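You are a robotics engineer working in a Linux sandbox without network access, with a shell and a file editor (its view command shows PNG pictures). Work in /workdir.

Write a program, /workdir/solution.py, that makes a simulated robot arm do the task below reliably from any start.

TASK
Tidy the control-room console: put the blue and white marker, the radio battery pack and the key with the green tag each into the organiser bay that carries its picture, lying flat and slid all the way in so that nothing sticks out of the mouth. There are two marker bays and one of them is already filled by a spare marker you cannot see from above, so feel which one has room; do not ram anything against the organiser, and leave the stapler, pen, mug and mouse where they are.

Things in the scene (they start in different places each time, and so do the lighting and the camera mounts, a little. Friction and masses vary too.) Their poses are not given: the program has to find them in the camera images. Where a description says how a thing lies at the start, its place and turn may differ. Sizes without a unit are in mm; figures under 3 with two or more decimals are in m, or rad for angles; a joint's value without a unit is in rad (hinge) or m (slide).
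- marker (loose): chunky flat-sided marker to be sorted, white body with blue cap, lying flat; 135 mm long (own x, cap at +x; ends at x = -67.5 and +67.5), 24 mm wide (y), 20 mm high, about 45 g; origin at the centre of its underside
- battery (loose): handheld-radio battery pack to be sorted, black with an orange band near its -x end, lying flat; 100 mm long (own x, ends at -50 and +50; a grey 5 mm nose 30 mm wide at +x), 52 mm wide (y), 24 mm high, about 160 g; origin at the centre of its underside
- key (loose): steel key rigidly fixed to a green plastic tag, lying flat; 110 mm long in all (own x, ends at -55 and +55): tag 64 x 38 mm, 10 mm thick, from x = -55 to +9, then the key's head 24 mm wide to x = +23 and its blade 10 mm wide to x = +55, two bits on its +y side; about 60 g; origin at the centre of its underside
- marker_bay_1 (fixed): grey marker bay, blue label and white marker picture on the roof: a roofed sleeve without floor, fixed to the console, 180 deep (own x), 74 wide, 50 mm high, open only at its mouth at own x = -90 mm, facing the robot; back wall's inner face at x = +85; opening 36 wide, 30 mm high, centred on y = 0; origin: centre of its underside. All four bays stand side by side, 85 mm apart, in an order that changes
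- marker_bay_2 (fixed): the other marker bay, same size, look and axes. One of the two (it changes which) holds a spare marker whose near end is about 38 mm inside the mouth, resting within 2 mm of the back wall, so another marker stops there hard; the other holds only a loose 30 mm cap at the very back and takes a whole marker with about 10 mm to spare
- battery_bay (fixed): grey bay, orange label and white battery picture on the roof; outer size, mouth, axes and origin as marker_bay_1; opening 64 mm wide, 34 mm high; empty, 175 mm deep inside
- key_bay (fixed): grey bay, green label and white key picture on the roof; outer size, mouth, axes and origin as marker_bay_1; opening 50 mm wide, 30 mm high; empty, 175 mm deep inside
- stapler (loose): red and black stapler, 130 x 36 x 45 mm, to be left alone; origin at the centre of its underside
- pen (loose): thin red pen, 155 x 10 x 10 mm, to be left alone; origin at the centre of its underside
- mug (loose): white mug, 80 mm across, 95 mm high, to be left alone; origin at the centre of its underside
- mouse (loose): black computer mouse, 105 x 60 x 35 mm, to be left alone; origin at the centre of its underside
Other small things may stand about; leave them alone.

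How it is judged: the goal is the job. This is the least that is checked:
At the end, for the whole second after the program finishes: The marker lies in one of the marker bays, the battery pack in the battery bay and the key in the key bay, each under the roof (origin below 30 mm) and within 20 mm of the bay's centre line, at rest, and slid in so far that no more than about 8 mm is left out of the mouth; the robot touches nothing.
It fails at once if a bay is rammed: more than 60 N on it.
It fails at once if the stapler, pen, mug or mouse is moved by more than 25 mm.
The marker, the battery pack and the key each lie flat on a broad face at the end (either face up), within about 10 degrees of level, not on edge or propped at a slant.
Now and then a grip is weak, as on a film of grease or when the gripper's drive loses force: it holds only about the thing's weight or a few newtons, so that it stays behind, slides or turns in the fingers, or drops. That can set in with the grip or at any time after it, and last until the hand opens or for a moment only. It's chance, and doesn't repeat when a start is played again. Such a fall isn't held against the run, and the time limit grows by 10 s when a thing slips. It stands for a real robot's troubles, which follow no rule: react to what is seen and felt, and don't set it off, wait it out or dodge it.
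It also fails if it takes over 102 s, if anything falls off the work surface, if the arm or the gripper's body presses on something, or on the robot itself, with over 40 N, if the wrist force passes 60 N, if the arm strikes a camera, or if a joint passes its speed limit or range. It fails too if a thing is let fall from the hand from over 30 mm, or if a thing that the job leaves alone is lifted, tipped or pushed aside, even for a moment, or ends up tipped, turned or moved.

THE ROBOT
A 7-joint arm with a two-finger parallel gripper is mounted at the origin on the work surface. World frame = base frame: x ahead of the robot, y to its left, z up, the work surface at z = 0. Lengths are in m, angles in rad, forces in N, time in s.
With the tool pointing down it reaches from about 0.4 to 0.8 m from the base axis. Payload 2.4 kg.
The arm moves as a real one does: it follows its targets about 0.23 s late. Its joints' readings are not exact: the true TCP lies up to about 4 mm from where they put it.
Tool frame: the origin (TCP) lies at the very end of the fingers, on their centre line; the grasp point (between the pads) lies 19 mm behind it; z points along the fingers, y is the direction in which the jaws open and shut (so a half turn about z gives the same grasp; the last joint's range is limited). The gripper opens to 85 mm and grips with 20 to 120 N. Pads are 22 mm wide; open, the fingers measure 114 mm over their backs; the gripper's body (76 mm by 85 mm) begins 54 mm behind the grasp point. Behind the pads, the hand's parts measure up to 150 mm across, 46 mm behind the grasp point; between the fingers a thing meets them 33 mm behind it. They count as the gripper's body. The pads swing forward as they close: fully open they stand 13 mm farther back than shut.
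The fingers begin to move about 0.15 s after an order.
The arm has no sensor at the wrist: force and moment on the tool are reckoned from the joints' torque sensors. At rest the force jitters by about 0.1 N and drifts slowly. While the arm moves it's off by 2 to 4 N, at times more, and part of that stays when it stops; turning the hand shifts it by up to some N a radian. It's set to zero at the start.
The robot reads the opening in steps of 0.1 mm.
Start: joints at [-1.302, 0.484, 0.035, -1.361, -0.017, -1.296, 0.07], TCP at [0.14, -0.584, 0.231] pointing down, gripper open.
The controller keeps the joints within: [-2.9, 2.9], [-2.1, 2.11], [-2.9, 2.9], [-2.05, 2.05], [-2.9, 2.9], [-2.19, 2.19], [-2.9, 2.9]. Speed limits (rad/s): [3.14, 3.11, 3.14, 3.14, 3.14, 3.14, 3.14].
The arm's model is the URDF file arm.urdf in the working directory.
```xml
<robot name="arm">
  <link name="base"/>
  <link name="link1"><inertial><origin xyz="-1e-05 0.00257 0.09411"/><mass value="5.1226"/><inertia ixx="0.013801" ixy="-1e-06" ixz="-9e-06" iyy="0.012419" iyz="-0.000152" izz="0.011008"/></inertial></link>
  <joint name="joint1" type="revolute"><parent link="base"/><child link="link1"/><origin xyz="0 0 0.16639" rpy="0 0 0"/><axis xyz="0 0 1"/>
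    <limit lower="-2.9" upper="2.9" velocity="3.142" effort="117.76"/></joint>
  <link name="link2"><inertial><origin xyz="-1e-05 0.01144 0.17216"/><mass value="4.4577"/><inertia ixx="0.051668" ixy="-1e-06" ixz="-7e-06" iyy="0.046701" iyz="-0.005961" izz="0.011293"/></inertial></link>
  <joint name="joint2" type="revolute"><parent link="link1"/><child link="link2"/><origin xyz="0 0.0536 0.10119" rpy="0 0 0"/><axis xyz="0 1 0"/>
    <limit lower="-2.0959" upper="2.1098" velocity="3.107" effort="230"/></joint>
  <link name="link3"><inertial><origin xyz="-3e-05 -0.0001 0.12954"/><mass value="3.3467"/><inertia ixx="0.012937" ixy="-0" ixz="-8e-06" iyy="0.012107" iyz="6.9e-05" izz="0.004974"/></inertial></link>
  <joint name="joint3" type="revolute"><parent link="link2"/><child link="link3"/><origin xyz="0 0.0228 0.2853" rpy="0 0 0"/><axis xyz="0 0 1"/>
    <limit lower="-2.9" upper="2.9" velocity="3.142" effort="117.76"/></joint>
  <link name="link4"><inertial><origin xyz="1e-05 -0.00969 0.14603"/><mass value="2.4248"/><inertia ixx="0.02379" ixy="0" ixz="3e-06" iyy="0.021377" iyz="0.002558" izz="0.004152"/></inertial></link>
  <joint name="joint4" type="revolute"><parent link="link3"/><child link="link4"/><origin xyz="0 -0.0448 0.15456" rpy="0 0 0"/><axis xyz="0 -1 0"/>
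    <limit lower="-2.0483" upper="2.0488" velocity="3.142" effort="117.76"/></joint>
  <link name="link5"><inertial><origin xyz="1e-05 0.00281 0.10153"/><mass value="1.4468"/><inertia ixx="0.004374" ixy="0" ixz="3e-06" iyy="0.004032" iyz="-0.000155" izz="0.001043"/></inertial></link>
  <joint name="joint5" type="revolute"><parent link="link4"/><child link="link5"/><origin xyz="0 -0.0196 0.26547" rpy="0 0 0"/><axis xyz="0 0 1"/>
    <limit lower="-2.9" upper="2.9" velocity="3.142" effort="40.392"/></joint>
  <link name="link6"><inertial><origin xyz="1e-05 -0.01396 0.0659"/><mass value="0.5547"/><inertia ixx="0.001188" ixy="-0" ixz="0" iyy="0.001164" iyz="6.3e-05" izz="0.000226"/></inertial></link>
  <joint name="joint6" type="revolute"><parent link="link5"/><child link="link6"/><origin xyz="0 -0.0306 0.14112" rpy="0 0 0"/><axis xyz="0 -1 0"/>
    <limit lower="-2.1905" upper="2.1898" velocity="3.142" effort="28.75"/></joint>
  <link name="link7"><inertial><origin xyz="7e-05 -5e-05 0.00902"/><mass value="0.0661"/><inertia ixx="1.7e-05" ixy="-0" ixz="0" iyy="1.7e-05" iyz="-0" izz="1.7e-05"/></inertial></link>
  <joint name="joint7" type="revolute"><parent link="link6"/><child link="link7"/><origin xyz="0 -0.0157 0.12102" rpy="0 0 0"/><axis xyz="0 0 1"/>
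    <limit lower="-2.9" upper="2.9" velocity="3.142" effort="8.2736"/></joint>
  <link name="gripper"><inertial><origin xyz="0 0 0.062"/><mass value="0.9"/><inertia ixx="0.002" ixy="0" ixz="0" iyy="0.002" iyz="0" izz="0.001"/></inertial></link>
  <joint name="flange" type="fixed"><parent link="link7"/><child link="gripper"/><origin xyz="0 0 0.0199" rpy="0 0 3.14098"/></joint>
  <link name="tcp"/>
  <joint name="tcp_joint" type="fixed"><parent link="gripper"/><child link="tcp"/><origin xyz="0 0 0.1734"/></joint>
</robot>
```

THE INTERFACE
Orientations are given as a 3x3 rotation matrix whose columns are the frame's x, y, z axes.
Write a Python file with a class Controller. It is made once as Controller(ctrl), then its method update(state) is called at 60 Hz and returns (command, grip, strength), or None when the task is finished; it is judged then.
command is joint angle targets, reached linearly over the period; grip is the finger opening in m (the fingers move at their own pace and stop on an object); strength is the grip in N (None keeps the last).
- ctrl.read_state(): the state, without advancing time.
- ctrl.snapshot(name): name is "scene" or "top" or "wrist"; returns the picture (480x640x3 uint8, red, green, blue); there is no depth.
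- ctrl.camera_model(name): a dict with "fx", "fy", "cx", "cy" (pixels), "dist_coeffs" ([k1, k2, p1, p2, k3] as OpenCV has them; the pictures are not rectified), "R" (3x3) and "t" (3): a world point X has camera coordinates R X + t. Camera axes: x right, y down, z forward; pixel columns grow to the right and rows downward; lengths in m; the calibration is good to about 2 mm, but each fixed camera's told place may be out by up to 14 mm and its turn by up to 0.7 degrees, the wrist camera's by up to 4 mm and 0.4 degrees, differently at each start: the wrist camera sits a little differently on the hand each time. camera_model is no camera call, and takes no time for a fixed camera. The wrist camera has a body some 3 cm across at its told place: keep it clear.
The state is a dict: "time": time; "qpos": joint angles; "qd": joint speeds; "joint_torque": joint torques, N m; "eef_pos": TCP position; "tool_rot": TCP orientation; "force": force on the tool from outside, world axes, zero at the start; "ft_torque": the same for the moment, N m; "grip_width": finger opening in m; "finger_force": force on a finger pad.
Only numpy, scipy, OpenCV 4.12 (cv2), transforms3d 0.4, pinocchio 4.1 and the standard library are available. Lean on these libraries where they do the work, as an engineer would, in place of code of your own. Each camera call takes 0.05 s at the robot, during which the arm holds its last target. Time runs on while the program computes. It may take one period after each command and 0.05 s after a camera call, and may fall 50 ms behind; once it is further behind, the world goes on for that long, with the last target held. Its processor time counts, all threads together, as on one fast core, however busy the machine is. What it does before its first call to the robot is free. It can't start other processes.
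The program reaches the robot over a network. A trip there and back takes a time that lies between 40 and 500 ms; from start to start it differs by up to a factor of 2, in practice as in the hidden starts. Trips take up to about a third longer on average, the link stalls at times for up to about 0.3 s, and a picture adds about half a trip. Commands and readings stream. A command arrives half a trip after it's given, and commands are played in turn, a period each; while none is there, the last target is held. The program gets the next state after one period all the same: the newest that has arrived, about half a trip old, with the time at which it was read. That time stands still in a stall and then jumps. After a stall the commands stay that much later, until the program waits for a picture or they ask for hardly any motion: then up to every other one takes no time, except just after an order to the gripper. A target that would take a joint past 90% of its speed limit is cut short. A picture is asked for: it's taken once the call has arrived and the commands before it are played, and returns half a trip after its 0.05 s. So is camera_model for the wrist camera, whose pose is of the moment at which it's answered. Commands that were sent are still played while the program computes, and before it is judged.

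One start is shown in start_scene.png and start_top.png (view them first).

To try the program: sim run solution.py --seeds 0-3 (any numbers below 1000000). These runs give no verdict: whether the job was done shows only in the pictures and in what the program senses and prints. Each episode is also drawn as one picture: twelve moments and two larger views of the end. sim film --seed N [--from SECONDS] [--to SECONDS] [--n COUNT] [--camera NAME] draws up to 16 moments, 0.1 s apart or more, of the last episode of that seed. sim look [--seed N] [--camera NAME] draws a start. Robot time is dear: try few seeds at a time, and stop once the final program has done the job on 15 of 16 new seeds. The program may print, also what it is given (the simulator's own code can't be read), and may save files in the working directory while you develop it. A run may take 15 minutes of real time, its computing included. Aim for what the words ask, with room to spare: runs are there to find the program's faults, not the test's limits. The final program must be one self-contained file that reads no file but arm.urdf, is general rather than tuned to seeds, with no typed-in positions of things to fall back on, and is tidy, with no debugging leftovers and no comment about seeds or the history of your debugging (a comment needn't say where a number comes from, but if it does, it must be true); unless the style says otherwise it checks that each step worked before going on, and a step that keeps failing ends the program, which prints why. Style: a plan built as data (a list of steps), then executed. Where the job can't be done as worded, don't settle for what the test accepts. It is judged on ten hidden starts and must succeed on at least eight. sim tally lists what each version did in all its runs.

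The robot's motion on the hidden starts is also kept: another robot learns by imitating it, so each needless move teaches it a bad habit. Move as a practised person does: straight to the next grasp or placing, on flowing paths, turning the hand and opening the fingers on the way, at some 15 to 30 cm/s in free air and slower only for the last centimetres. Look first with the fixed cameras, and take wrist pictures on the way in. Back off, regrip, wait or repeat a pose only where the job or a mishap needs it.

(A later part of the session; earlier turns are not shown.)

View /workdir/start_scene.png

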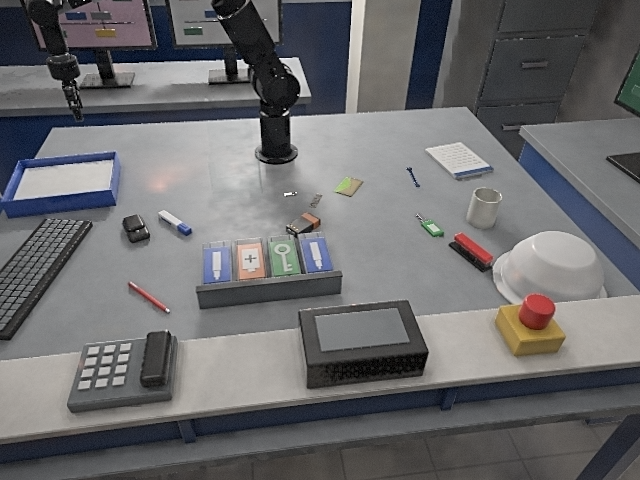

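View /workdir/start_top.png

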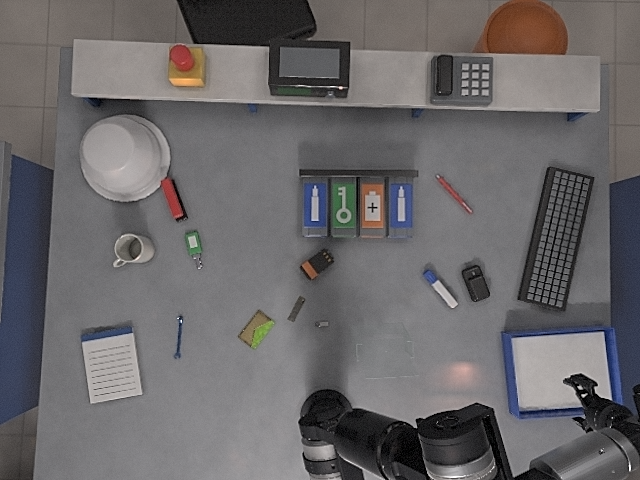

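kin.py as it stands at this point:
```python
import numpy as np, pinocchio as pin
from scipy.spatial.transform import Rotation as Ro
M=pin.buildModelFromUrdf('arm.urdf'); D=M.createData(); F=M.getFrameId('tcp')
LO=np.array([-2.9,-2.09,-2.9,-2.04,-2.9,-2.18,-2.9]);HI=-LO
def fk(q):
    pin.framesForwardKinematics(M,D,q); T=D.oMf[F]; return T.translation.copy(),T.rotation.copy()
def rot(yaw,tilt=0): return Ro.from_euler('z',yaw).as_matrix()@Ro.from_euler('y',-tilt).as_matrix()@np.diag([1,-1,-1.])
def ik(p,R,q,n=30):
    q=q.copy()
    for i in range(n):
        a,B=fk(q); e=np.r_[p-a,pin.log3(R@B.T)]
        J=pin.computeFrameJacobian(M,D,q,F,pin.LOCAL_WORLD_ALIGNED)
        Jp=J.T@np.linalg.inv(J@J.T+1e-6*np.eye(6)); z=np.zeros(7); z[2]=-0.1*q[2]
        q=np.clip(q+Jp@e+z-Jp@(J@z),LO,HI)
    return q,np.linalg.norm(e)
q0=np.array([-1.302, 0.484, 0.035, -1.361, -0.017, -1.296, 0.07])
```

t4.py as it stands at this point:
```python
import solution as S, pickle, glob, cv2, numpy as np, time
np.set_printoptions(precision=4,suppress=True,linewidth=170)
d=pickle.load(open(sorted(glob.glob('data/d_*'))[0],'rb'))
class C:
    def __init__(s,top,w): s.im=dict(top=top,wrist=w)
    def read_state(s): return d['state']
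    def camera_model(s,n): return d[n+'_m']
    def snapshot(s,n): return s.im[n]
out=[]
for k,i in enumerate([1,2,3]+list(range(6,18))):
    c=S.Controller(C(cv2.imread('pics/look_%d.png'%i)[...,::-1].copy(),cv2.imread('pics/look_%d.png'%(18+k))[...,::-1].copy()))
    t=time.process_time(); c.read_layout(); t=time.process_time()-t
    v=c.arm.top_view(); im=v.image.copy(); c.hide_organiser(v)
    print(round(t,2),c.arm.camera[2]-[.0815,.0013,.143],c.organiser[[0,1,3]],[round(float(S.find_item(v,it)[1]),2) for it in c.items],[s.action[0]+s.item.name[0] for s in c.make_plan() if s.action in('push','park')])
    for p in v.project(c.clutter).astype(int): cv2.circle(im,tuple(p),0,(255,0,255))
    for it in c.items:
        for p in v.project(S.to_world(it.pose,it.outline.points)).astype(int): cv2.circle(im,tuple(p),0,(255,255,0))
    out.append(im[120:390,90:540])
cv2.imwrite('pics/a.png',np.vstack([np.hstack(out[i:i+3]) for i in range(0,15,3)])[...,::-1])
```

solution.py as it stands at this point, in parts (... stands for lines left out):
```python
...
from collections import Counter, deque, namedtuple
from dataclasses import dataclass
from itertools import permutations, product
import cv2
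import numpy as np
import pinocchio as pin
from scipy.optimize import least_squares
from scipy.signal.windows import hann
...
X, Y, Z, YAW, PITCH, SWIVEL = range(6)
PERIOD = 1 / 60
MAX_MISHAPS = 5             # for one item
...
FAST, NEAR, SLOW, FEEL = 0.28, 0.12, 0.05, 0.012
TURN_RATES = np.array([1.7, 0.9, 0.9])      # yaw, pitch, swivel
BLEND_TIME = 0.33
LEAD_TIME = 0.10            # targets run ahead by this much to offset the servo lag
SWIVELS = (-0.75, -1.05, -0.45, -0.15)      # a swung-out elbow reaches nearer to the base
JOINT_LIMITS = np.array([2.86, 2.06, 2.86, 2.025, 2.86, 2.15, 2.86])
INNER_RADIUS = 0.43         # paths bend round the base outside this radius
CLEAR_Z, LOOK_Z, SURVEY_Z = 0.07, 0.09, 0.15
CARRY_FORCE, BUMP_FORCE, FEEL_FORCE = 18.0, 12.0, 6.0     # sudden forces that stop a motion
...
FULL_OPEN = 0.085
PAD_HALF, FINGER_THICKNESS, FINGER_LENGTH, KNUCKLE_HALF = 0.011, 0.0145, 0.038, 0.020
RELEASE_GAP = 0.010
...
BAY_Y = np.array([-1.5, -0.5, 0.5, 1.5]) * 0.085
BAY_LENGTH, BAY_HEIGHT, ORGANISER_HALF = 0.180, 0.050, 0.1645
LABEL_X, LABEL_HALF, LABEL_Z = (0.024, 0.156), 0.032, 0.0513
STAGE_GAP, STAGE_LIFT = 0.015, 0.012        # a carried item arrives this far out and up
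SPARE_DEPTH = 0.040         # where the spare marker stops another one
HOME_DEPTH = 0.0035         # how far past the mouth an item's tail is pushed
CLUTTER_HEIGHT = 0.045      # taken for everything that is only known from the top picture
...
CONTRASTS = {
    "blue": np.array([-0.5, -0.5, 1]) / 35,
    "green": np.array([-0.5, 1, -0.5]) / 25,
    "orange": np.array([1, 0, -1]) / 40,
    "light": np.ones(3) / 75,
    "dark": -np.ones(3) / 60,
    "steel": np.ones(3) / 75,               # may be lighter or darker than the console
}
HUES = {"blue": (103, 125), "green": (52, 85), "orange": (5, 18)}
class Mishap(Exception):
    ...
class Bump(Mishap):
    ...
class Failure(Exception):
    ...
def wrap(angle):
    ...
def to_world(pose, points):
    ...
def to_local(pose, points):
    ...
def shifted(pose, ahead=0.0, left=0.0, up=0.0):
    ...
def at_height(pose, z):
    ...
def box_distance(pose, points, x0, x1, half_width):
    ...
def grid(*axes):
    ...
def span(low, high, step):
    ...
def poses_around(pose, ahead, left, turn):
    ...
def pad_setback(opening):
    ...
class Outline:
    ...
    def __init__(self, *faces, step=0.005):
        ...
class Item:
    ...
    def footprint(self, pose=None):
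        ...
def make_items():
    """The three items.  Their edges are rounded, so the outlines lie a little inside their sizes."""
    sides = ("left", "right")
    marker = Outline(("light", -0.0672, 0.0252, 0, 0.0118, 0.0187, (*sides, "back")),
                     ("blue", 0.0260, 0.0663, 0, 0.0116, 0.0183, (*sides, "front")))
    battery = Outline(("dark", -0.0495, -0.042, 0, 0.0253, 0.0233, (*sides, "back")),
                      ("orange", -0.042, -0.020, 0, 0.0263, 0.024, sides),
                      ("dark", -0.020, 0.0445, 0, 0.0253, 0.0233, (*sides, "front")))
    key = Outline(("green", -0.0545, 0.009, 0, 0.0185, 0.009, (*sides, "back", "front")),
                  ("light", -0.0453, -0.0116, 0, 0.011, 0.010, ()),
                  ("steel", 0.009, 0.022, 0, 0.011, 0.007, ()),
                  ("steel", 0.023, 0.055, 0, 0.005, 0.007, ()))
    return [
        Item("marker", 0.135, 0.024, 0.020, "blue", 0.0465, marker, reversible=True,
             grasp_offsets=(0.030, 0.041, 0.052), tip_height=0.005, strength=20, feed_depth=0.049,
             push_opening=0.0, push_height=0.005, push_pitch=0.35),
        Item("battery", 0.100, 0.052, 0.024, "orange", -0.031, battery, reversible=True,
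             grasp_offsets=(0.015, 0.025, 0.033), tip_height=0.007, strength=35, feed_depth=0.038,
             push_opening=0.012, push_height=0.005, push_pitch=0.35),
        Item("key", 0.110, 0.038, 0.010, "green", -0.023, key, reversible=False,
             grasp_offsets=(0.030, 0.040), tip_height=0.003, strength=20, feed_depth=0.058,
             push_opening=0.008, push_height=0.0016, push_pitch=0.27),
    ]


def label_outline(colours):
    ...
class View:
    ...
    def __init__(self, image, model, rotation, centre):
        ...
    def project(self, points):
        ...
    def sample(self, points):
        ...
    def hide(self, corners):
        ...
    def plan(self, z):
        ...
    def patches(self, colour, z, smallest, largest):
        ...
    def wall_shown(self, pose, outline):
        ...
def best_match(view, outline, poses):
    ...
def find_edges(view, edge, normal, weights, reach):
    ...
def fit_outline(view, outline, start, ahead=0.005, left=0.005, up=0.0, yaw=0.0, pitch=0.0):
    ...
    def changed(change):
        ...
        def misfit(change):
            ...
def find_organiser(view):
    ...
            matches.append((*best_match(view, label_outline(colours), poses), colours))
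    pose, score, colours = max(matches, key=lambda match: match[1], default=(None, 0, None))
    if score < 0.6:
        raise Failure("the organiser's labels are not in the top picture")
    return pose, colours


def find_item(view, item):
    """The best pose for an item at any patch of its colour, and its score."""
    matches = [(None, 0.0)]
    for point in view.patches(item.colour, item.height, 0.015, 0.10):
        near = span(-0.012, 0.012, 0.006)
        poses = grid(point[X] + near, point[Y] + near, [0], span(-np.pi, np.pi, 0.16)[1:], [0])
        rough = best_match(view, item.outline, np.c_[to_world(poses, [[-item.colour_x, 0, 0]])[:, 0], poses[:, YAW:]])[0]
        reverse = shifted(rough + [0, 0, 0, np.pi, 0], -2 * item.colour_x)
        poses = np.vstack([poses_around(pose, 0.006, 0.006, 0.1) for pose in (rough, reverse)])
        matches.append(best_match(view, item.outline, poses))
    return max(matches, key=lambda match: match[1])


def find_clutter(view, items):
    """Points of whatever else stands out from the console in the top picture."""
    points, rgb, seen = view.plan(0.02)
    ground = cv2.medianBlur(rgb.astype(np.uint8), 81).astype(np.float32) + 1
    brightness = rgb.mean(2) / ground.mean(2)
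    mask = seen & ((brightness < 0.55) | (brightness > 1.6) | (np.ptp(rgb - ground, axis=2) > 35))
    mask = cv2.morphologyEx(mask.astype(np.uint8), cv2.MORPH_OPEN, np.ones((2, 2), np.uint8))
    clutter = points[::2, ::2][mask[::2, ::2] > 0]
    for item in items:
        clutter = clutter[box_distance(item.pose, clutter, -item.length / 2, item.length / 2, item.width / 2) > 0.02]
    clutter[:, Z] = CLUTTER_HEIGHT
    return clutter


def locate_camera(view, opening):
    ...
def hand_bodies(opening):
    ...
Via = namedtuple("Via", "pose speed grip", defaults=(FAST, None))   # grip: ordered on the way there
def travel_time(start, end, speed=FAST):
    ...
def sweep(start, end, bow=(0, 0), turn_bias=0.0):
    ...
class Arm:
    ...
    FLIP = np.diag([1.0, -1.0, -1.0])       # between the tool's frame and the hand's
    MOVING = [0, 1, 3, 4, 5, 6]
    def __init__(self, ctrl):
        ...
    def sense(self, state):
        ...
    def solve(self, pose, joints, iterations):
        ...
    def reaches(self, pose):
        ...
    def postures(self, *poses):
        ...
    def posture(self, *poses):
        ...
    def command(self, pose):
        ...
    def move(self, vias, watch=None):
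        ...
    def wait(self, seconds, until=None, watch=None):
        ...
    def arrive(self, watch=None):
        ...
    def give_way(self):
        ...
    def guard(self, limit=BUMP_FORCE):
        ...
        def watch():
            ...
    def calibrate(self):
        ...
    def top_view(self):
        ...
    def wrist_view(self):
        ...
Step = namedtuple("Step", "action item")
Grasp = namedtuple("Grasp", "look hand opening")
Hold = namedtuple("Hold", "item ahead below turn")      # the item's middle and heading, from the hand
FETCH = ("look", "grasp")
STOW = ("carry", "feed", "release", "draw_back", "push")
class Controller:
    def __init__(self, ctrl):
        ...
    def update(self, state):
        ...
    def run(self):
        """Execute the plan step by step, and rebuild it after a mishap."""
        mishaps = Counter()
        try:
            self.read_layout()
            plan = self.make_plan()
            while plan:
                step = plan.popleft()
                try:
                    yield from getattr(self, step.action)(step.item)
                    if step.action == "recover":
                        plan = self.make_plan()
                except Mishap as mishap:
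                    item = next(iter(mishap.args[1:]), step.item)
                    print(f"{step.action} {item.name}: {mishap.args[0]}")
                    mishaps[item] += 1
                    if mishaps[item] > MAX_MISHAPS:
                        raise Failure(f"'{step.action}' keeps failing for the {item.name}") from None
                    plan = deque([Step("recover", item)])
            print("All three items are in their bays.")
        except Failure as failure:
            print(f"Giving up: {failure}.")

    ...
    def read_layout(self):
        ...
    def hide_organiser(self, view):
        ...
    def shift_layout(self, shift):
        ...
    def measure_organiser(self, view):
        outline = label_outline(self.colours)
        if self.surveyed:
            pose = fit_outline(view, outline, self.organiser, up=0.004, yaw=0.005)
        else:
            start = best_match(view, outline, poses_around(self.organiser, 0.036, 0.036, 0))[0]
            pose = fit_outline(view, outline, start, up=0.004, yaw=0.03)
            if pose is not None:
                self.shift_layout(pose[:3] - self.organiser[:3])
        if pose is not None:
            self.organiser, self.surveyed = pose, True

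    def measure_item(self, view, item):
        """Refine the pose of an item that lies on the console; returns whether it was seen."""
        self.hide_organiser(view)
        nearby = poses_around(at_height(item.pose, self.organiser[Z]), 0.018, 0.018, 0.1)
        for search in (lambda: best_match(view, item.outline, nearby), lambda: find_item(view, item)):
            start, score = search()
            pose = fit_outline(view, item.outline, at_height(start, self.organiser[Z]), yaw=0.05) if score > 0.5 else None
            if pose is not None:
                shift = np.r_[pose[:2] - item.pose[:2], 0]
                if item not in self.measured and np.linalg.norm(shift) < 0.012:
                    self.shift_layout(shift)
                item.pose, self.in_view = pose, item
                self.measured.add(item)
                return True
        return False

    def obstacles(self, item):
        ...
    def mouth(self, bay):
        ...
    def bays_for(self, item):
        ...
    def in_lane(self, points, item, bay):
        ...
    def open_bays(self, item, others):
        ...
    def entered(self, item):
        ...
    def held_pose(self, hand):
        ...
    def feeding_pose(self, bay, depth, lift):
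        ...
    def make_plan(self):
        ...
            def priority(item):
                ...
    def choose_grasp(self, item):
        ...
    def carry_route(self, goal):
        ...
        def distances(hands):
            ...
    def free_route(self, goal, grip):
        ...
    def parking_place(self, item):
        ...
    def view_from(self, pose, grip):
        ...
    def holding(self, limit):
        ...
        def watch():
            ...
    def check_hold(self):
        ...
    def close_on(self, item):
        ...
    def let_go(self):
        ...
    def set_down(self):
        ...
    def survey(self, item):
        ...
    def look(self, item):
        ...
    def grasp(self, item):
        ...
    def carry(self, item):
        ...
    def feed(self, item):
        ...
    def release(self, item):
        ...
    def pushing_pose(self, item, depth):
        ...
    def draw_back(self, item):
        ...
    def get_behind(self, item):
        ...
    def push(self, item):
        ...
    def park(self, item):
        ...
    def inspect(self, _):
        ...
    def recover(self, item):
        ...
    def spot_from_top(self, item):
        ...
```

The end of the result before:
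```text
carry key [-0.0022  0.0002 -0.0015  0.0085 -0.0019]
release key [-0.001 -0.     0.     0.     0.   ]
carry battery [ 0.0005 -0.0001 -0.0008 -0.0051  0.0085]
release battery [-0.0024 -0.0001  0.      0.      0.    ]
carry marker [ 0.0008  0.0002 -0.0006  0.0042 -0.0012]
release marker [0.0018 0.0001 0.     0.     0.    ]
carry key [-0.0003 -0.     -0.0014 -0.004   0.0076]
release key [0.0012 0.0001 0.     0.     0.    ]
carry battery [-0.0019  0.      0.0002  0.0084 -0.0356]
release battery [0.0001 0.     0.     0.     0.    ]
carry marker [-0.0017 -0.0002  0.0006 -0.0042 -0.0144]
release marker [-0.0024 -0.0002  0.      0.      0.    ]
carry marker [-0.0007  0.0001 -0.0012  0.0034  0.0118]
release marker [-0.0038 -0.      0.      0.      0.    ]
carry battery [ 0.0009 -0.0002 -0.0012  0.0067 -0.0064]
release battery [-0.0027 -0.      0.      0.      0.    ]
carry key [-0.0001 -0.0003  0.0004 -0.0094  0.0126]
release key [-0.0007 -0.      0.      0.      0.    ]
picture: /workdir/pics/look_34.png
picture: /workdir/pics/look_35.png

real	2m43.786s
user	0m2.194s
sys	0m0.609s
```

```bash
cd /workdir; python3 - <<'E'
s=open('solution.py').read()
def rep(a,b):
    global s
    assert a in s,a
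    s=s.replace(a,b)
i=s.index('def find_item'); j=s.index('def find_clutter')
s=s[:i]+'''def match_item(view, item, poses):
    """The best pose for an item among candidates, refined and tried end for end, and its score."""
    rough = best_match(view, item.outline, poses)[0]
    reverse = shifted(rough + [0, 0, 0, np.pi, 0], -2 * item.colour_x)
    return best_match(view, item.outline, np.vstack([poses_around(pose, 0.006, 0.006, 0.1) for pose in (rough, reverse)]))


def find_item(view, item):
    """The best pose for an item at any patch of its colour, and its score."""
    matches = [(None, 0.0)]
    near = span(-0.012, 0.012, 0.006)
    for point in view.patches(item.colour, item.height, 0.015, 0.10):
        poses = grid(point[X] + near, point[Y] + near, [0], span(-np.pi, np.pi, 0.16)[1:], [0])
        poses[:, :3] = to_world(poses, [[-item.colour_x, 0, 0]])[:, 0]
        matches.append(match_item(view, item, poses))
    return max(matches, key=lambda match: match[1])


'''+s[j:]
i=s.index('        nearby = poses_around(at_height(item.pose'); j=s.index('            if pose is not None:\n                shift')
s=s[:i]+'''        nearby = poses_around(at_height(item.pose, self.organiser[Z]), 0.018, 0.018, 0.05)
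        for search in (lambda: match_item(view, item, nearby), lambda: find_item(view, item)):
            start, score = search()
            if score < 0.5:
                continue
            pose = fit_outline(view, item.outline, at_height(start, self.organiser[Z]), yaw=0.05)
'''+s[j:]
rep("strength=35","strength=40")
open('solution.py','w').write(s)
E
cat > dry.py <<'E'
import solution as S, pickle, glob, cv2, numpy as np, sys, io, contextlib, pinocchio as pin
from multiprocessing import Pool
from kin import fk
np.set_printoptions(precision=3,suppress=True,linewidth=170)
d=pickle.load(open(sorted(glob.glob('data/d_*'))[0],'rb'))
class C:
    def __init__(s,top): s.im=dict(top=top,wrist=d['wrist'])
    def read_state(s): return d['state']
    def camera_model(s,n): return d[n+'_m']
    def snapshot(s,n): return s.im[n]
class Dry(S.Controller):
    def measure_organiser(s,v): s.surveyed=True
    def measure_item(s,v,it):
        if np.linalg.norm(it.pose[:2]-s.arm.pose[:2])>.15: return False
        s.in_view=it; return True
    def hide_organiser(s,v):
        if v: super().hide_organiser(v)
    def release(s,it): yield from s.let_go()
    def inspect(s,_):
        try: yield from super().inspect(_)
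        except AttributeError: pass
bm=S.best_match; S.best_match=lambda v,o,p: bm(v,o,p) if v else (np.mean(p,0),1); S.fit_outline=lambda v,o,st,**k: st
def job(a):
    seed,which=a
    c=Dry(C(cv2.imread('pics/look_%d.png'%(seed-100+34))[...,::-1].copy())); c.arm.wrist_view=lambda:None
    st=dict(d['state']); w=.085; n=0; err=0; qd=0; q=st['qpos']; room=(1,''); acts=[]; zc=0; cur=['']; lim=0
    for nme in 'survey look grasp carry feed draw_back get_behind push park'.split():
        def wr(it,nme=nme): cur[:]=[nme,it]; acts.append(nme[:2]+it.name[0]); yield from getattr(Dry,nme)(c,it)
        setattr(c,nme,wr)
    o=io.StringIO(); hist=[]
    with contextlib.redirect_stdout(o):
      while n<6000:
        r=c.update(st); n+=1
        if n==1:
            v=c.arm.top_view(); c.hide_organiser(v); sc=[round(float(S.find_item(v,it)[1]),2) for it in c.items]; im=v.image.copy()
            for it in c.items:
                for p in v.project(S.to_world(it.pose,it.outline.points)).astype(int): cv2.circle(im,tuple(p),0,(255,255,0))
        if r is None: break
        qn=q+(r[0]-q)*(1-np.exp(-1/60/.11)); qd=max(qd,abs(qn-q).max()*60); q=qn; p,R=fk(q)
        err=max(err,np.linalg.norm(p-c.arm.pose[:3])); lim=max(lim,(abs(r[0])-S.JOINT_LIMITS).max())
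        it=cur[1]; floor=it.width if cur[0] in('grasp','carry','feed','park') and c.arm.pose[2]<.1 and w>=it.width-1e-6 else 0
        w=max(w+np.clip(r[1]-w,-.003,.003),floor)
        F=np.zeros(3)
        if c.hold and it.name=='marker':
            b,dep=c.entered(it)
            if b==[k for k in range(4) if c.colours[k]=='blue'][which] and dep>.04: F[0]=-20
        st=dict(st,eef_pos=p,tool_rot=R,grip_width=w,finger_force=40*(w<=floor+1e-6 and r[1]<w),force=F); hist.append(p)
        if n%2==0 and cur[0] in('grasp','carry','park','look','draw_back'):
            ob=c.obstacles(it); h=c.arm.actual
            if cur[0]!='draw_back':
              m=ob[:,2]>h[2]; D=S.box_distance(h,ob[m],-.011,.011,w/2+.0145).min(initial=1)
              m=ob[:,2]>h[2]+.038; D=min(D,S.box_distance(h,ob[m],-.02,.02,w/2+.0145+1.3*(ob[m,2]-h[2]-.038)).min(initial=1))
              if c.hold and c.entered(it)[0] is None:
                hp=c.held_pose(h); m=ob[:,2]>hp[2]-.003; D=min(D,S.box_distance(hp,ob[m],-it.length/2,it.length/2,it.width/2).min(initial=1)) if S.to_local(c.organiser,it.footprint())[0].max()<-.008 or abs(S.wrap(2*(h[3]-c.organiser[3])))>.1 else D; zc=max(zc,hp[2])
              if D<room[0]: room=(round(D,4),cur[0]+it.name)
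    for p in v.project(np.array(hist)*[1,1,0]).astype(int)[::3]: cv2.circle(im,tuple(p),0,(255,0,255))
    cv2.putText(im,'%d/%d'%a,(95,140),0,.6,(255,0,0),2); cv2.imwrite('data/dry_%d_%d.png'%a,im[120:390,90:540,::-1])
    return '%d/%d t%.0f sc%s err%.3f qd%.1f lim%.3f z%.3f room%s %s %s'%(seed,which,n/60,sc,err,qd,lim,zc,(float(room[0]),room[1]),[a for a in acts if a[:2] in('pu','pa')],o.getvalue().replace('All three items are in their bays.','ok').replace('feed marker: this bay is taken','F').replace('\n',';'))
if __name__=='__main__':
    with Pool(4) as p:
        for r in p.imap(job,[(s,w) for s in (map(int,sys.argv[1:]) if sys.argv[1:] else range(100,180)) for w in ((0,1) if sys.argv[1:] else (s%2,))]): print(r)
E
OMP_NUM_THREADS=1 python3 dry.py
```

```text
100/0 t31 sc[0.94, 0.86, 0.72] err0.005 qd1.5 lim0.000 z0.020 room(0.0, 'lookmarker') ['pub', 'pum', 'puk'] F;carry marker: the hand met 20 N;ok;
101/1 t34 sc[0.94, 0.9, 0.73] err0.004 qd2.4 lim0.000 z0.020 room(0.0, 'lookbattery') ['pum', 'pub', 'puk'] F;carry marker: the hand met 20 N;ok;
102/0 t31 sc[0.92, 0.92, 0.77] err0.005 qd2.1 lim0.000 z0.020 room(0.0, 'lookmarker') ['puk', 'pum', 'pub'] F;carry marker: the hand met 20 N;ok;
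103/1 t32 sc[0.88, 0.94, 0.79] err0.005 qd1.6 lim0.000 z0.020 room(0.0, 'lookkey') ['pum', 'puk', 'pub'] F;carry marker: the hand met 20 N;ok;
104/0 t29 sc[0.93, 0.95, 0.75] err0.005 qd1.7 lim0.000 z0.020 room(0.0, 'lookkey') ['pum', 'puk', 'pub'] ok;
105/1 t31 sc[0.95, 0.92, 0.69] err0.005 qd1.8 lim0.000 z0.020 room(0.0, 'lookbattery') ['puk', 'pub', 'pum'] F;carry marker: the hand met 20 N;ok;
106/0 t36 sc[0.81, 0.84, 0.78] err0.005 qd2.3 lim0.000 z0.068 room(0.0, 'lookkey') ['pub', 'puk', 'pum'] F;carry marker: the hand met 20 N;ok;
107/1 t28 sc[0.94, 0.91, 0.8] err0.004 qd1.8 lim0.000 z0.020 room(0.0, 'lookbattery') ['pum', 'pub', 'puk'] ok;
108/0 t29 sc[0.96, 0.94, 0.76] err0.004 qd1.9 lim0.000 z0.020 room(0.0, 'lookbattery') ['pum', 'pub', 'puk'] ok;
109/1 t31 sc[0.91, 0.93, 0.71] err0.005 qd1.7 lim0.000 z0.044 room(0.0, 'lookbattery') ['puk', 'pub', 'pum'] F;carry marker: the hand met 20 N;ok;
110/0 t28 sc[0.93, 0.91, 0.77] err0.005 qd1.9 lim0.000 z0.020 room(0.0, 'lookkey') ['pum', 'puk', 'pub'] ok;
111/1 t27 sc[0.86, 0.95, 0.72] err0.004 qd1.8 lim0.000 z0.020 room(0.0, 'lookbattery') ['pum', 'pub', 'puk'] ok;
112/0 t32 sc[0.88, 0.95, 0.7] err0.005 qd2.1 lim0.000 z0.020 room(0.0, 'lookmarker') ['puk', 'pum', 'pub'] F;carry marker: the hand met 20 N;ok;
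113/1 t29 sc[0.91, 0.94, 0.65] err0.005 qd1.9 lim0.000 z0.020 room(0.0, 'lookmarker') ['puk', 'pum', 'pub'] ok;
114/0 t29 sc[0.96, 0.86, 0.79] err0.005 qd2.1 lim0.000 z0.020 room(0.0, 'lookmarker') ['puk', 'pum', 'pub'] ok;
115/1 t29 sc[0.93, 0.91, 0.7] err0.004 qd2.0 lim0.000 z0.020 room(0.0, 'lookmarker') ['pub', 'pum', 'puk'] ok;
116/0 t31 sc[0.84, 0.84, 0.7] err0.005 qd2.3 lim0.000 z0.020 room(0.0, 'lookkey') ['pub', 'puk', 'pum'] F;carry marker: the hand met 20 N;ok;
117/1 t29 sc[0.87, 0.95, 0.8] err0.005 qd2.1 lim0.000 z0.020 room(0.0, 'lookkey') ['pum', 'puk', 'pub'] ok;
118/0 t28 sc[0.9, 0.96, 0.76] err0.005 qd1.7 lim0.000 z0.020 room(0.0, 'lookkey') ['pum', 'puk', 'pub'] ok;
119/1 t32 sc[0.9, 0.93, 0.79] err0.004 qd2.0 lim0.000 z0.020 room(0.0, 'lookkey') ['pub', 'puk', 'pum'] F;carry marker: the hand met 20 N;ok;
120/0 t33 sc[0.9, 0.94, 0.78] err0.004 qd1.7 lim0.000 z0.020 room(0.0, 'lookbattery') ['puk', 'pub', 'pum'] F;carry marker: the hand met 20 N;ok;
121/1 t29 sc[0.92, 0.95, 0.7] err0.005 qd1.8 lim0.000 z0.020 room(0.0, 'lookmarker') ['pub', 'pum', 'puk'] ok;
122/0 t31 sc[0.83, 0.84, 0.7] err0.005 qd2.0 lim0.000 z0.020 room(0.0, 'lookmarker') ['pub', 'pum', 'puk'] F;carry marker: the hand met 20 N;ok;
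123/1 t28 sc[0.92, 0.9, 0.76] err0.005 qd1.5 lim0.000 z0.020 room(0.0, 'lookkey') ['pum', 'puk', 'pub'] ok;
124/0 t29 sc[0.9, 0.94, 0.8] err0.005 qd1.7 lim0.000 z0.020 room(0.0, 'lookbattery') ['pum', 'pub', 'puk'] ok;
125/1 t29 sc[0.92, 0.92, 0.68] err0.005 qd2.0 lim0.000 z0.020 room(0.0, 'lookmarker') ['pub', 'pum', 'puk'] ok;
126/0 t31 sc[0.9, 0.93, 0.77] err0.005 qd2.0 lim0.002 z0.020 room(0.0, 'lookkey') ['pub', 'puk', 'pum'] F;carry marker: the hand met 20 N;ok;
127/1 t28 sc[0.86, 0.91, 0.76] err0.004 qd1.6 lim0.000 z0.020 room(0.0, 'lookmarker') ['pub', 'pum', 'puk'] ok;
128/0 t22 sc[0.9, 0.94, 0.73] err0.005 qd1.9 lim0.000 z0.020 room(0.0, 'lookbattery') ['pum', 'pub'] F;carry marker: the hand met 20 N;Giving up: the key is out of reach.;
129/1 t29 sc[0.93, 0.93, 0.76] err0.004 qd1.9 lim0.000 z0.020 room(0.0, 'lookkey') ['pub', 'puk', 'pum'] ok;
130/0 t34 sc[0.89, 0.93, 0.79] err0.004 qd1.6 lim0.000 z0.070 room(0.0, 'lookmarker') ['pub', 'pum', 'puk'] F;carry marker: the hand met 20 N;ok;
131/1 t29 sc[0.83, 0.95, 0.72] err0.005 qd2.0 lim0.000 z0.070 room(0.0, 'lookbattery') ['pum', 'pub', 'puk'] ok;
132/0 t30 sc[0.92, 0.94, 0.8] err0.005 qd1.4 lim0.000 z0.020 room(0.0, 'lookbattery') ['puk', 'pub', 'pum'] F;carry marker: the hand met 20 N;ok;
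133/1 t28 sc[0.93, 0.94, 0.67] err0.004 qd1.9 lim0.000 z0.020 room(0.0, 'lookkey') ['pum', 'puk', 'pub'] ok;
134/0 t28 sc[0.81, 0.94, 0.71] err0.005 qd2.0 lim0.000 z0.020 room(0.0, 'lookbattery') ['pum', 'pub', 'puk'] ok;
135/1 t30 sc[0.89, 0.91, 0.74] err0.005 qd1.6 lim0.000 z0.070 room(0.0, 'lookkey') ['pub', 'puk', 'pum'] ok;
136/0 t28 sc[0.93, 0.94, 0.67] err0.005 qd2.1 lim0.000 z0.020 room(0.0, 'lookbattery') ['puk', 'pub', 'pum'] ok;
137/1 t28 sc[0.89, 0.89, 0.8] err0.004 qd1.9 lim0.000 z0.020 room(0.0, 'lookbattery') ['pum', 'pub', 'puk'] ok;
138/0 t31 sc[0.85, 0.88, 0.68] err0.005 qd1.9 lim0.004 z0.020 room(0.0, 'lookbattery') ['puk', 'pub', 'pum'] ok;
139/1 t30 sc[0.91, 0.97, 0.68] err0.005 qd2.2 lim0.000 z0.020 room(0.0, 'lookkey') ['pum', 'puk', 'pub'] ok;
140/0 t31 sc[0.91, 0.88, 0.77] err0.005 qd1.5 lim0.000 z0.020 room(0.0, 'lookmarker') ['pub', 'pum', 'puk'] F;carry marker: the hand met 20 N;ok;
141/1 t29 sc[0.93, 0.9, 0.75] err0.004 qd2.3 lim0.000 z0.020 room(0.0, 'lookkey') ['pub', 'puk', 'pum'] ok;
142/0 t27 sc[0.91, 0.87, 0.76] err0.005 qd1.6 lim0.000 z0.020 room(0.0, 'lookbattery') ['puk', 'pub', 'pum'] ok;
143/1 t27 sc[0.89, 0.91, 0.77] err0.005 qd1.7 lim0.000 z0.020 room(0.0, 'lookmarker') ['puk', 'pum', 'pub'] ok;
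144/0 t28 sc[0.93, 0.9, 0.71] err0.005 qd1.6 lim0.000 z0.020 room(0.0, 'lookbattery') ['puk', 'pub', 'pum'] ok;
145/1 t32 sc[0.94, 0.85, 0.77] err0.005 qd1.9 lim0.000 z0.020 room(0.0, 'lookbattery') ['puk', 'pub', 'pum'] F;carry marker: the hand met 20 N;ok;
146/0 t29 sc[0.89, 0.96, 0.68] err0.005 qd1.5 lim0.000 z0.020 room(0.0, 'lookmarker') ['pub', 'pum', 'puk'] ok;
147/1 t28 sc[0.93, 0.92, 0.82] err0.005 qd2.3 lim0.000 z0.020 room(0.0, 'lookkey') ['pum', 'puk', 'pub'] ok;
148/0 t30 sc[0.91, 0.95, 0.75] err0.005 qd2.3 lim0.000 z0.020 room(0.0, 'lookmarker') ['pub', 'pum', 'puk'] F;carry marker: the hand met 20 N;ok;
149/1 t31 sc[0.92, 0.91, 0.78] err0.004 qd2.1 lim0.000 z0.020 room(0.0, 'lookmarker') ['pub', 'pum', 'puk'] F;carry marker: the hand met 20 N;ok;
150/0 t31 sc[0.85, 0.81, 0.76] err0.005 qd1.8 lim0.003 z0.070 room(0.0, 'lookbattery') ['pum', 'pub', 'puk'] ok;
151/1 t32 sc[0.79, 0.92, 0.71] err0.004 qd1.8 lim0.000 z0.070 room(0.0, 'lookkey') ['pub', 'puk', 'pum'] F;carry marker: the hand met 20 N;ok;
152/0 t37 sc[0.93, 0.96, 0.73] err0.005 qd2.1 lim0.000 z0.020 room(0.0, 'lookbattery') ['pak', 'pub', 'puk', 'pum'] F;carry marker: the hand met 20 N;ok;
153/1 t27 sc[0.86, 0.96, 0.74] err0.004 qd2.1 lim0.000 z0.020 room(0.0, 'lookbattery') ['puk', 'pub', 'pum'] ok;
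154/0 t28 sc[0.92, 0.94, 0.82] err0.004 qd2.3 lim0.000 z0.020 room(0.0, 'lookmarker') ['puk', 'pum', 'pub'] ok;
155/1 t31 sc[0.96, 0.92, 0.79] err0.005 qd1.8 lim0.000 z0.020 room(0.0, 'lookmarker') ['puk', 'pum', 'pub'] F;carry marker: the hand met 20 N;ok;
156/0 t32 sc[0.86, 0.96, 0.73] err0.005 qd1.7 lim0.000 z0.020 room(0.0, 'lookmarker') ['puk', 'pum', 'pub'] F;carry marker: the hand met 20 N;ok;
157/1 t33 sc[0.94, 0.93, 0.73] err0.004 qd1.4 lim0.000 z0.020 room(0.0, 'lookkey') ['pum', 'pak', 'pub', 'puk'] ok;
158/0 t29 sc[0.87, 0.88, 0.63] err0.005 qd1.9 lim0.000 z0.020 room(0.0, 'lookmarker') ['pub', 'pum', 'puk'] ok;
159/1 t30 sc[0.86, 0.87, 0.76] err0.005 qd1.7 lim0.000 z0.020 room(0.0, 'lookmarker') ['puk', 'pum', 'pub'] F;carry marker: the hand met 20 N;ok;
160/0 t29 sc[0.87, 0.87, 0.77] err0.005 qd2.2 lim0.000 z0.069 room(0.0, 'lookkey') ['pub', 'puk', 'pum'] ok;
161/1 t34 sc[0.88, 0.93, 0.75] err0.005 qd2.0 lim0.010 z0.040 room(0.0, 'lookmarker') ['pub', 'pum', 'puk'] F;carry marker: the hand met 20 N;ok;
162/0 t33 sc[0.93, 0.93, 0.72] err0.004 qd1.7 lim0.000 z0.020 room(0.0, 'lookbattery') ['pum', 'pub', 'puk'] F;carry marker: the hand met 20 N;ok;
163/1 t30 sc[0.95, 0.97, 0.68] err0.005 qd1.5 lim0.000 z0.020 room(0.0, 'lookbattery') ['puk', 'pub', 'pum'] ok;
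164/0 t32 sc[0.92, 0.94, 0.77] err0.005 qd1.8 lim0.000 z0.020 room(0.0, 'lookmarker') ['pub', 'pum', 'puk'] F;carry marker: the hand met 20 N;ok;
165/1 t28 sc[0.93, 0.85, 0.73] err0.005 qd1.8 lim0.000 z0.020 room(0.0, 'lookmarker') ['pub', 'pum', 'puk'] ok;
166/0 t33 sc[0.87, 0.89, 0.7] err0.005 qd1.5 lim0.000 z0.020 room(0.0, 'lookbattery') ['puk', 'pub', 'pum'] F;carry marker: the hand met 20 N;ok;
167/1 t30 sc[0.86, 0.93, 0.73] err0.005 qd1.9 lim0.000 z0.020 room(0.0, 'lookmarker') ['puk', 'pum', 'pub'] F;carry marker: the hand met 20 N;ok;
168/0 t32 sc[0.92, 0.93, 0.77] err0.005 qd2.2 lim0.000 z0.030 room(0.0, 'lookkey') ['pum', 'puk', 'pub'] F;carry marker: the hand met 20 N;ok;
169/1 t41 sc[0.9, 0.86, 0.73] err0.004 qd1.8 lim0.000 z0.020 room(0.0, 'lookkey') ['pam', 'pam', 'pak', 'pub', 'pum', 'puk'] F;park marker: the hand met 20 N;ok;
170/0 t28 sc[0.93, 0.94, 0.79] err0.004 qd2.0 lim0.000 z0.020 room(0.0, 'lookkey') ['pub', 'puk', 'pum'] ok;
171/1 t31 sc[0.89, 0.84, 0.75] err0.005 qd2.2 lim0.000 z0.070 room(0.0, 'lookbattery') ['puk', 'pub', 'pum'] F;carry marker: the hand met 20 N;ok;
172/0 t28 sc[0.93, 0.93, 0.72] err0.005 qd2.0 lim0.000 z0.020 room(0.0, 'lookmarker') ['puk', 'pum', 'pub'] ok;
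173/1 t35 sc[0.94, 0.76, 0.75] err0.004 qd1.9 lim0.000 z0.020 room(0.0, 'lookkey') ['pub', 'puk', 'pum'] F;carry marker: the hand met 20 N;ok;
174/0 t32 sc[0.91, 0.86, 0.77] err0.005 qd1.7 lim0.000 z0.020 room(0.0, 'lookkey') ['pub', 'puk', 'pum'] F;carry marker: the hand met 20 N;ok;
175/1 t29 sc[0.87, 0.94, 0.75] err0.005 qd2.0 lim0.000 z0.066 room(0.0, 'lookkey') ['pub', 'puk', 'pum'] ok;
176/0 t19 sc[0.94, 0.96, 0.75] err0.005 qd1.7 lim0.000 z0.020 room(0.0, 'lookbattery') ['pum', 'pub'] Giving up: the key is out of reach.;
177/1 t29 sc[0.88, 0.84, 0.66] err0.004 qd1.8 lim0.000 z0.020 room(0.0, 'lookmarker') ['puk', 'pum', 'pub'] ok;
178/0 t28 sc[0.92, 0.93, 0.74] err0.005 qd1.9 lim0.000 z0.020 room(0.0, 'lookkey') ['pub', 'puk', 'pum'] ok;
179/1 t28 sc[0.9, 0.95, 0.77] err0.004 qd1.5 lim0.000 z0.020 room(0.0, 'lookkey') ['pum', 'puk', 'pub'] ok;
```

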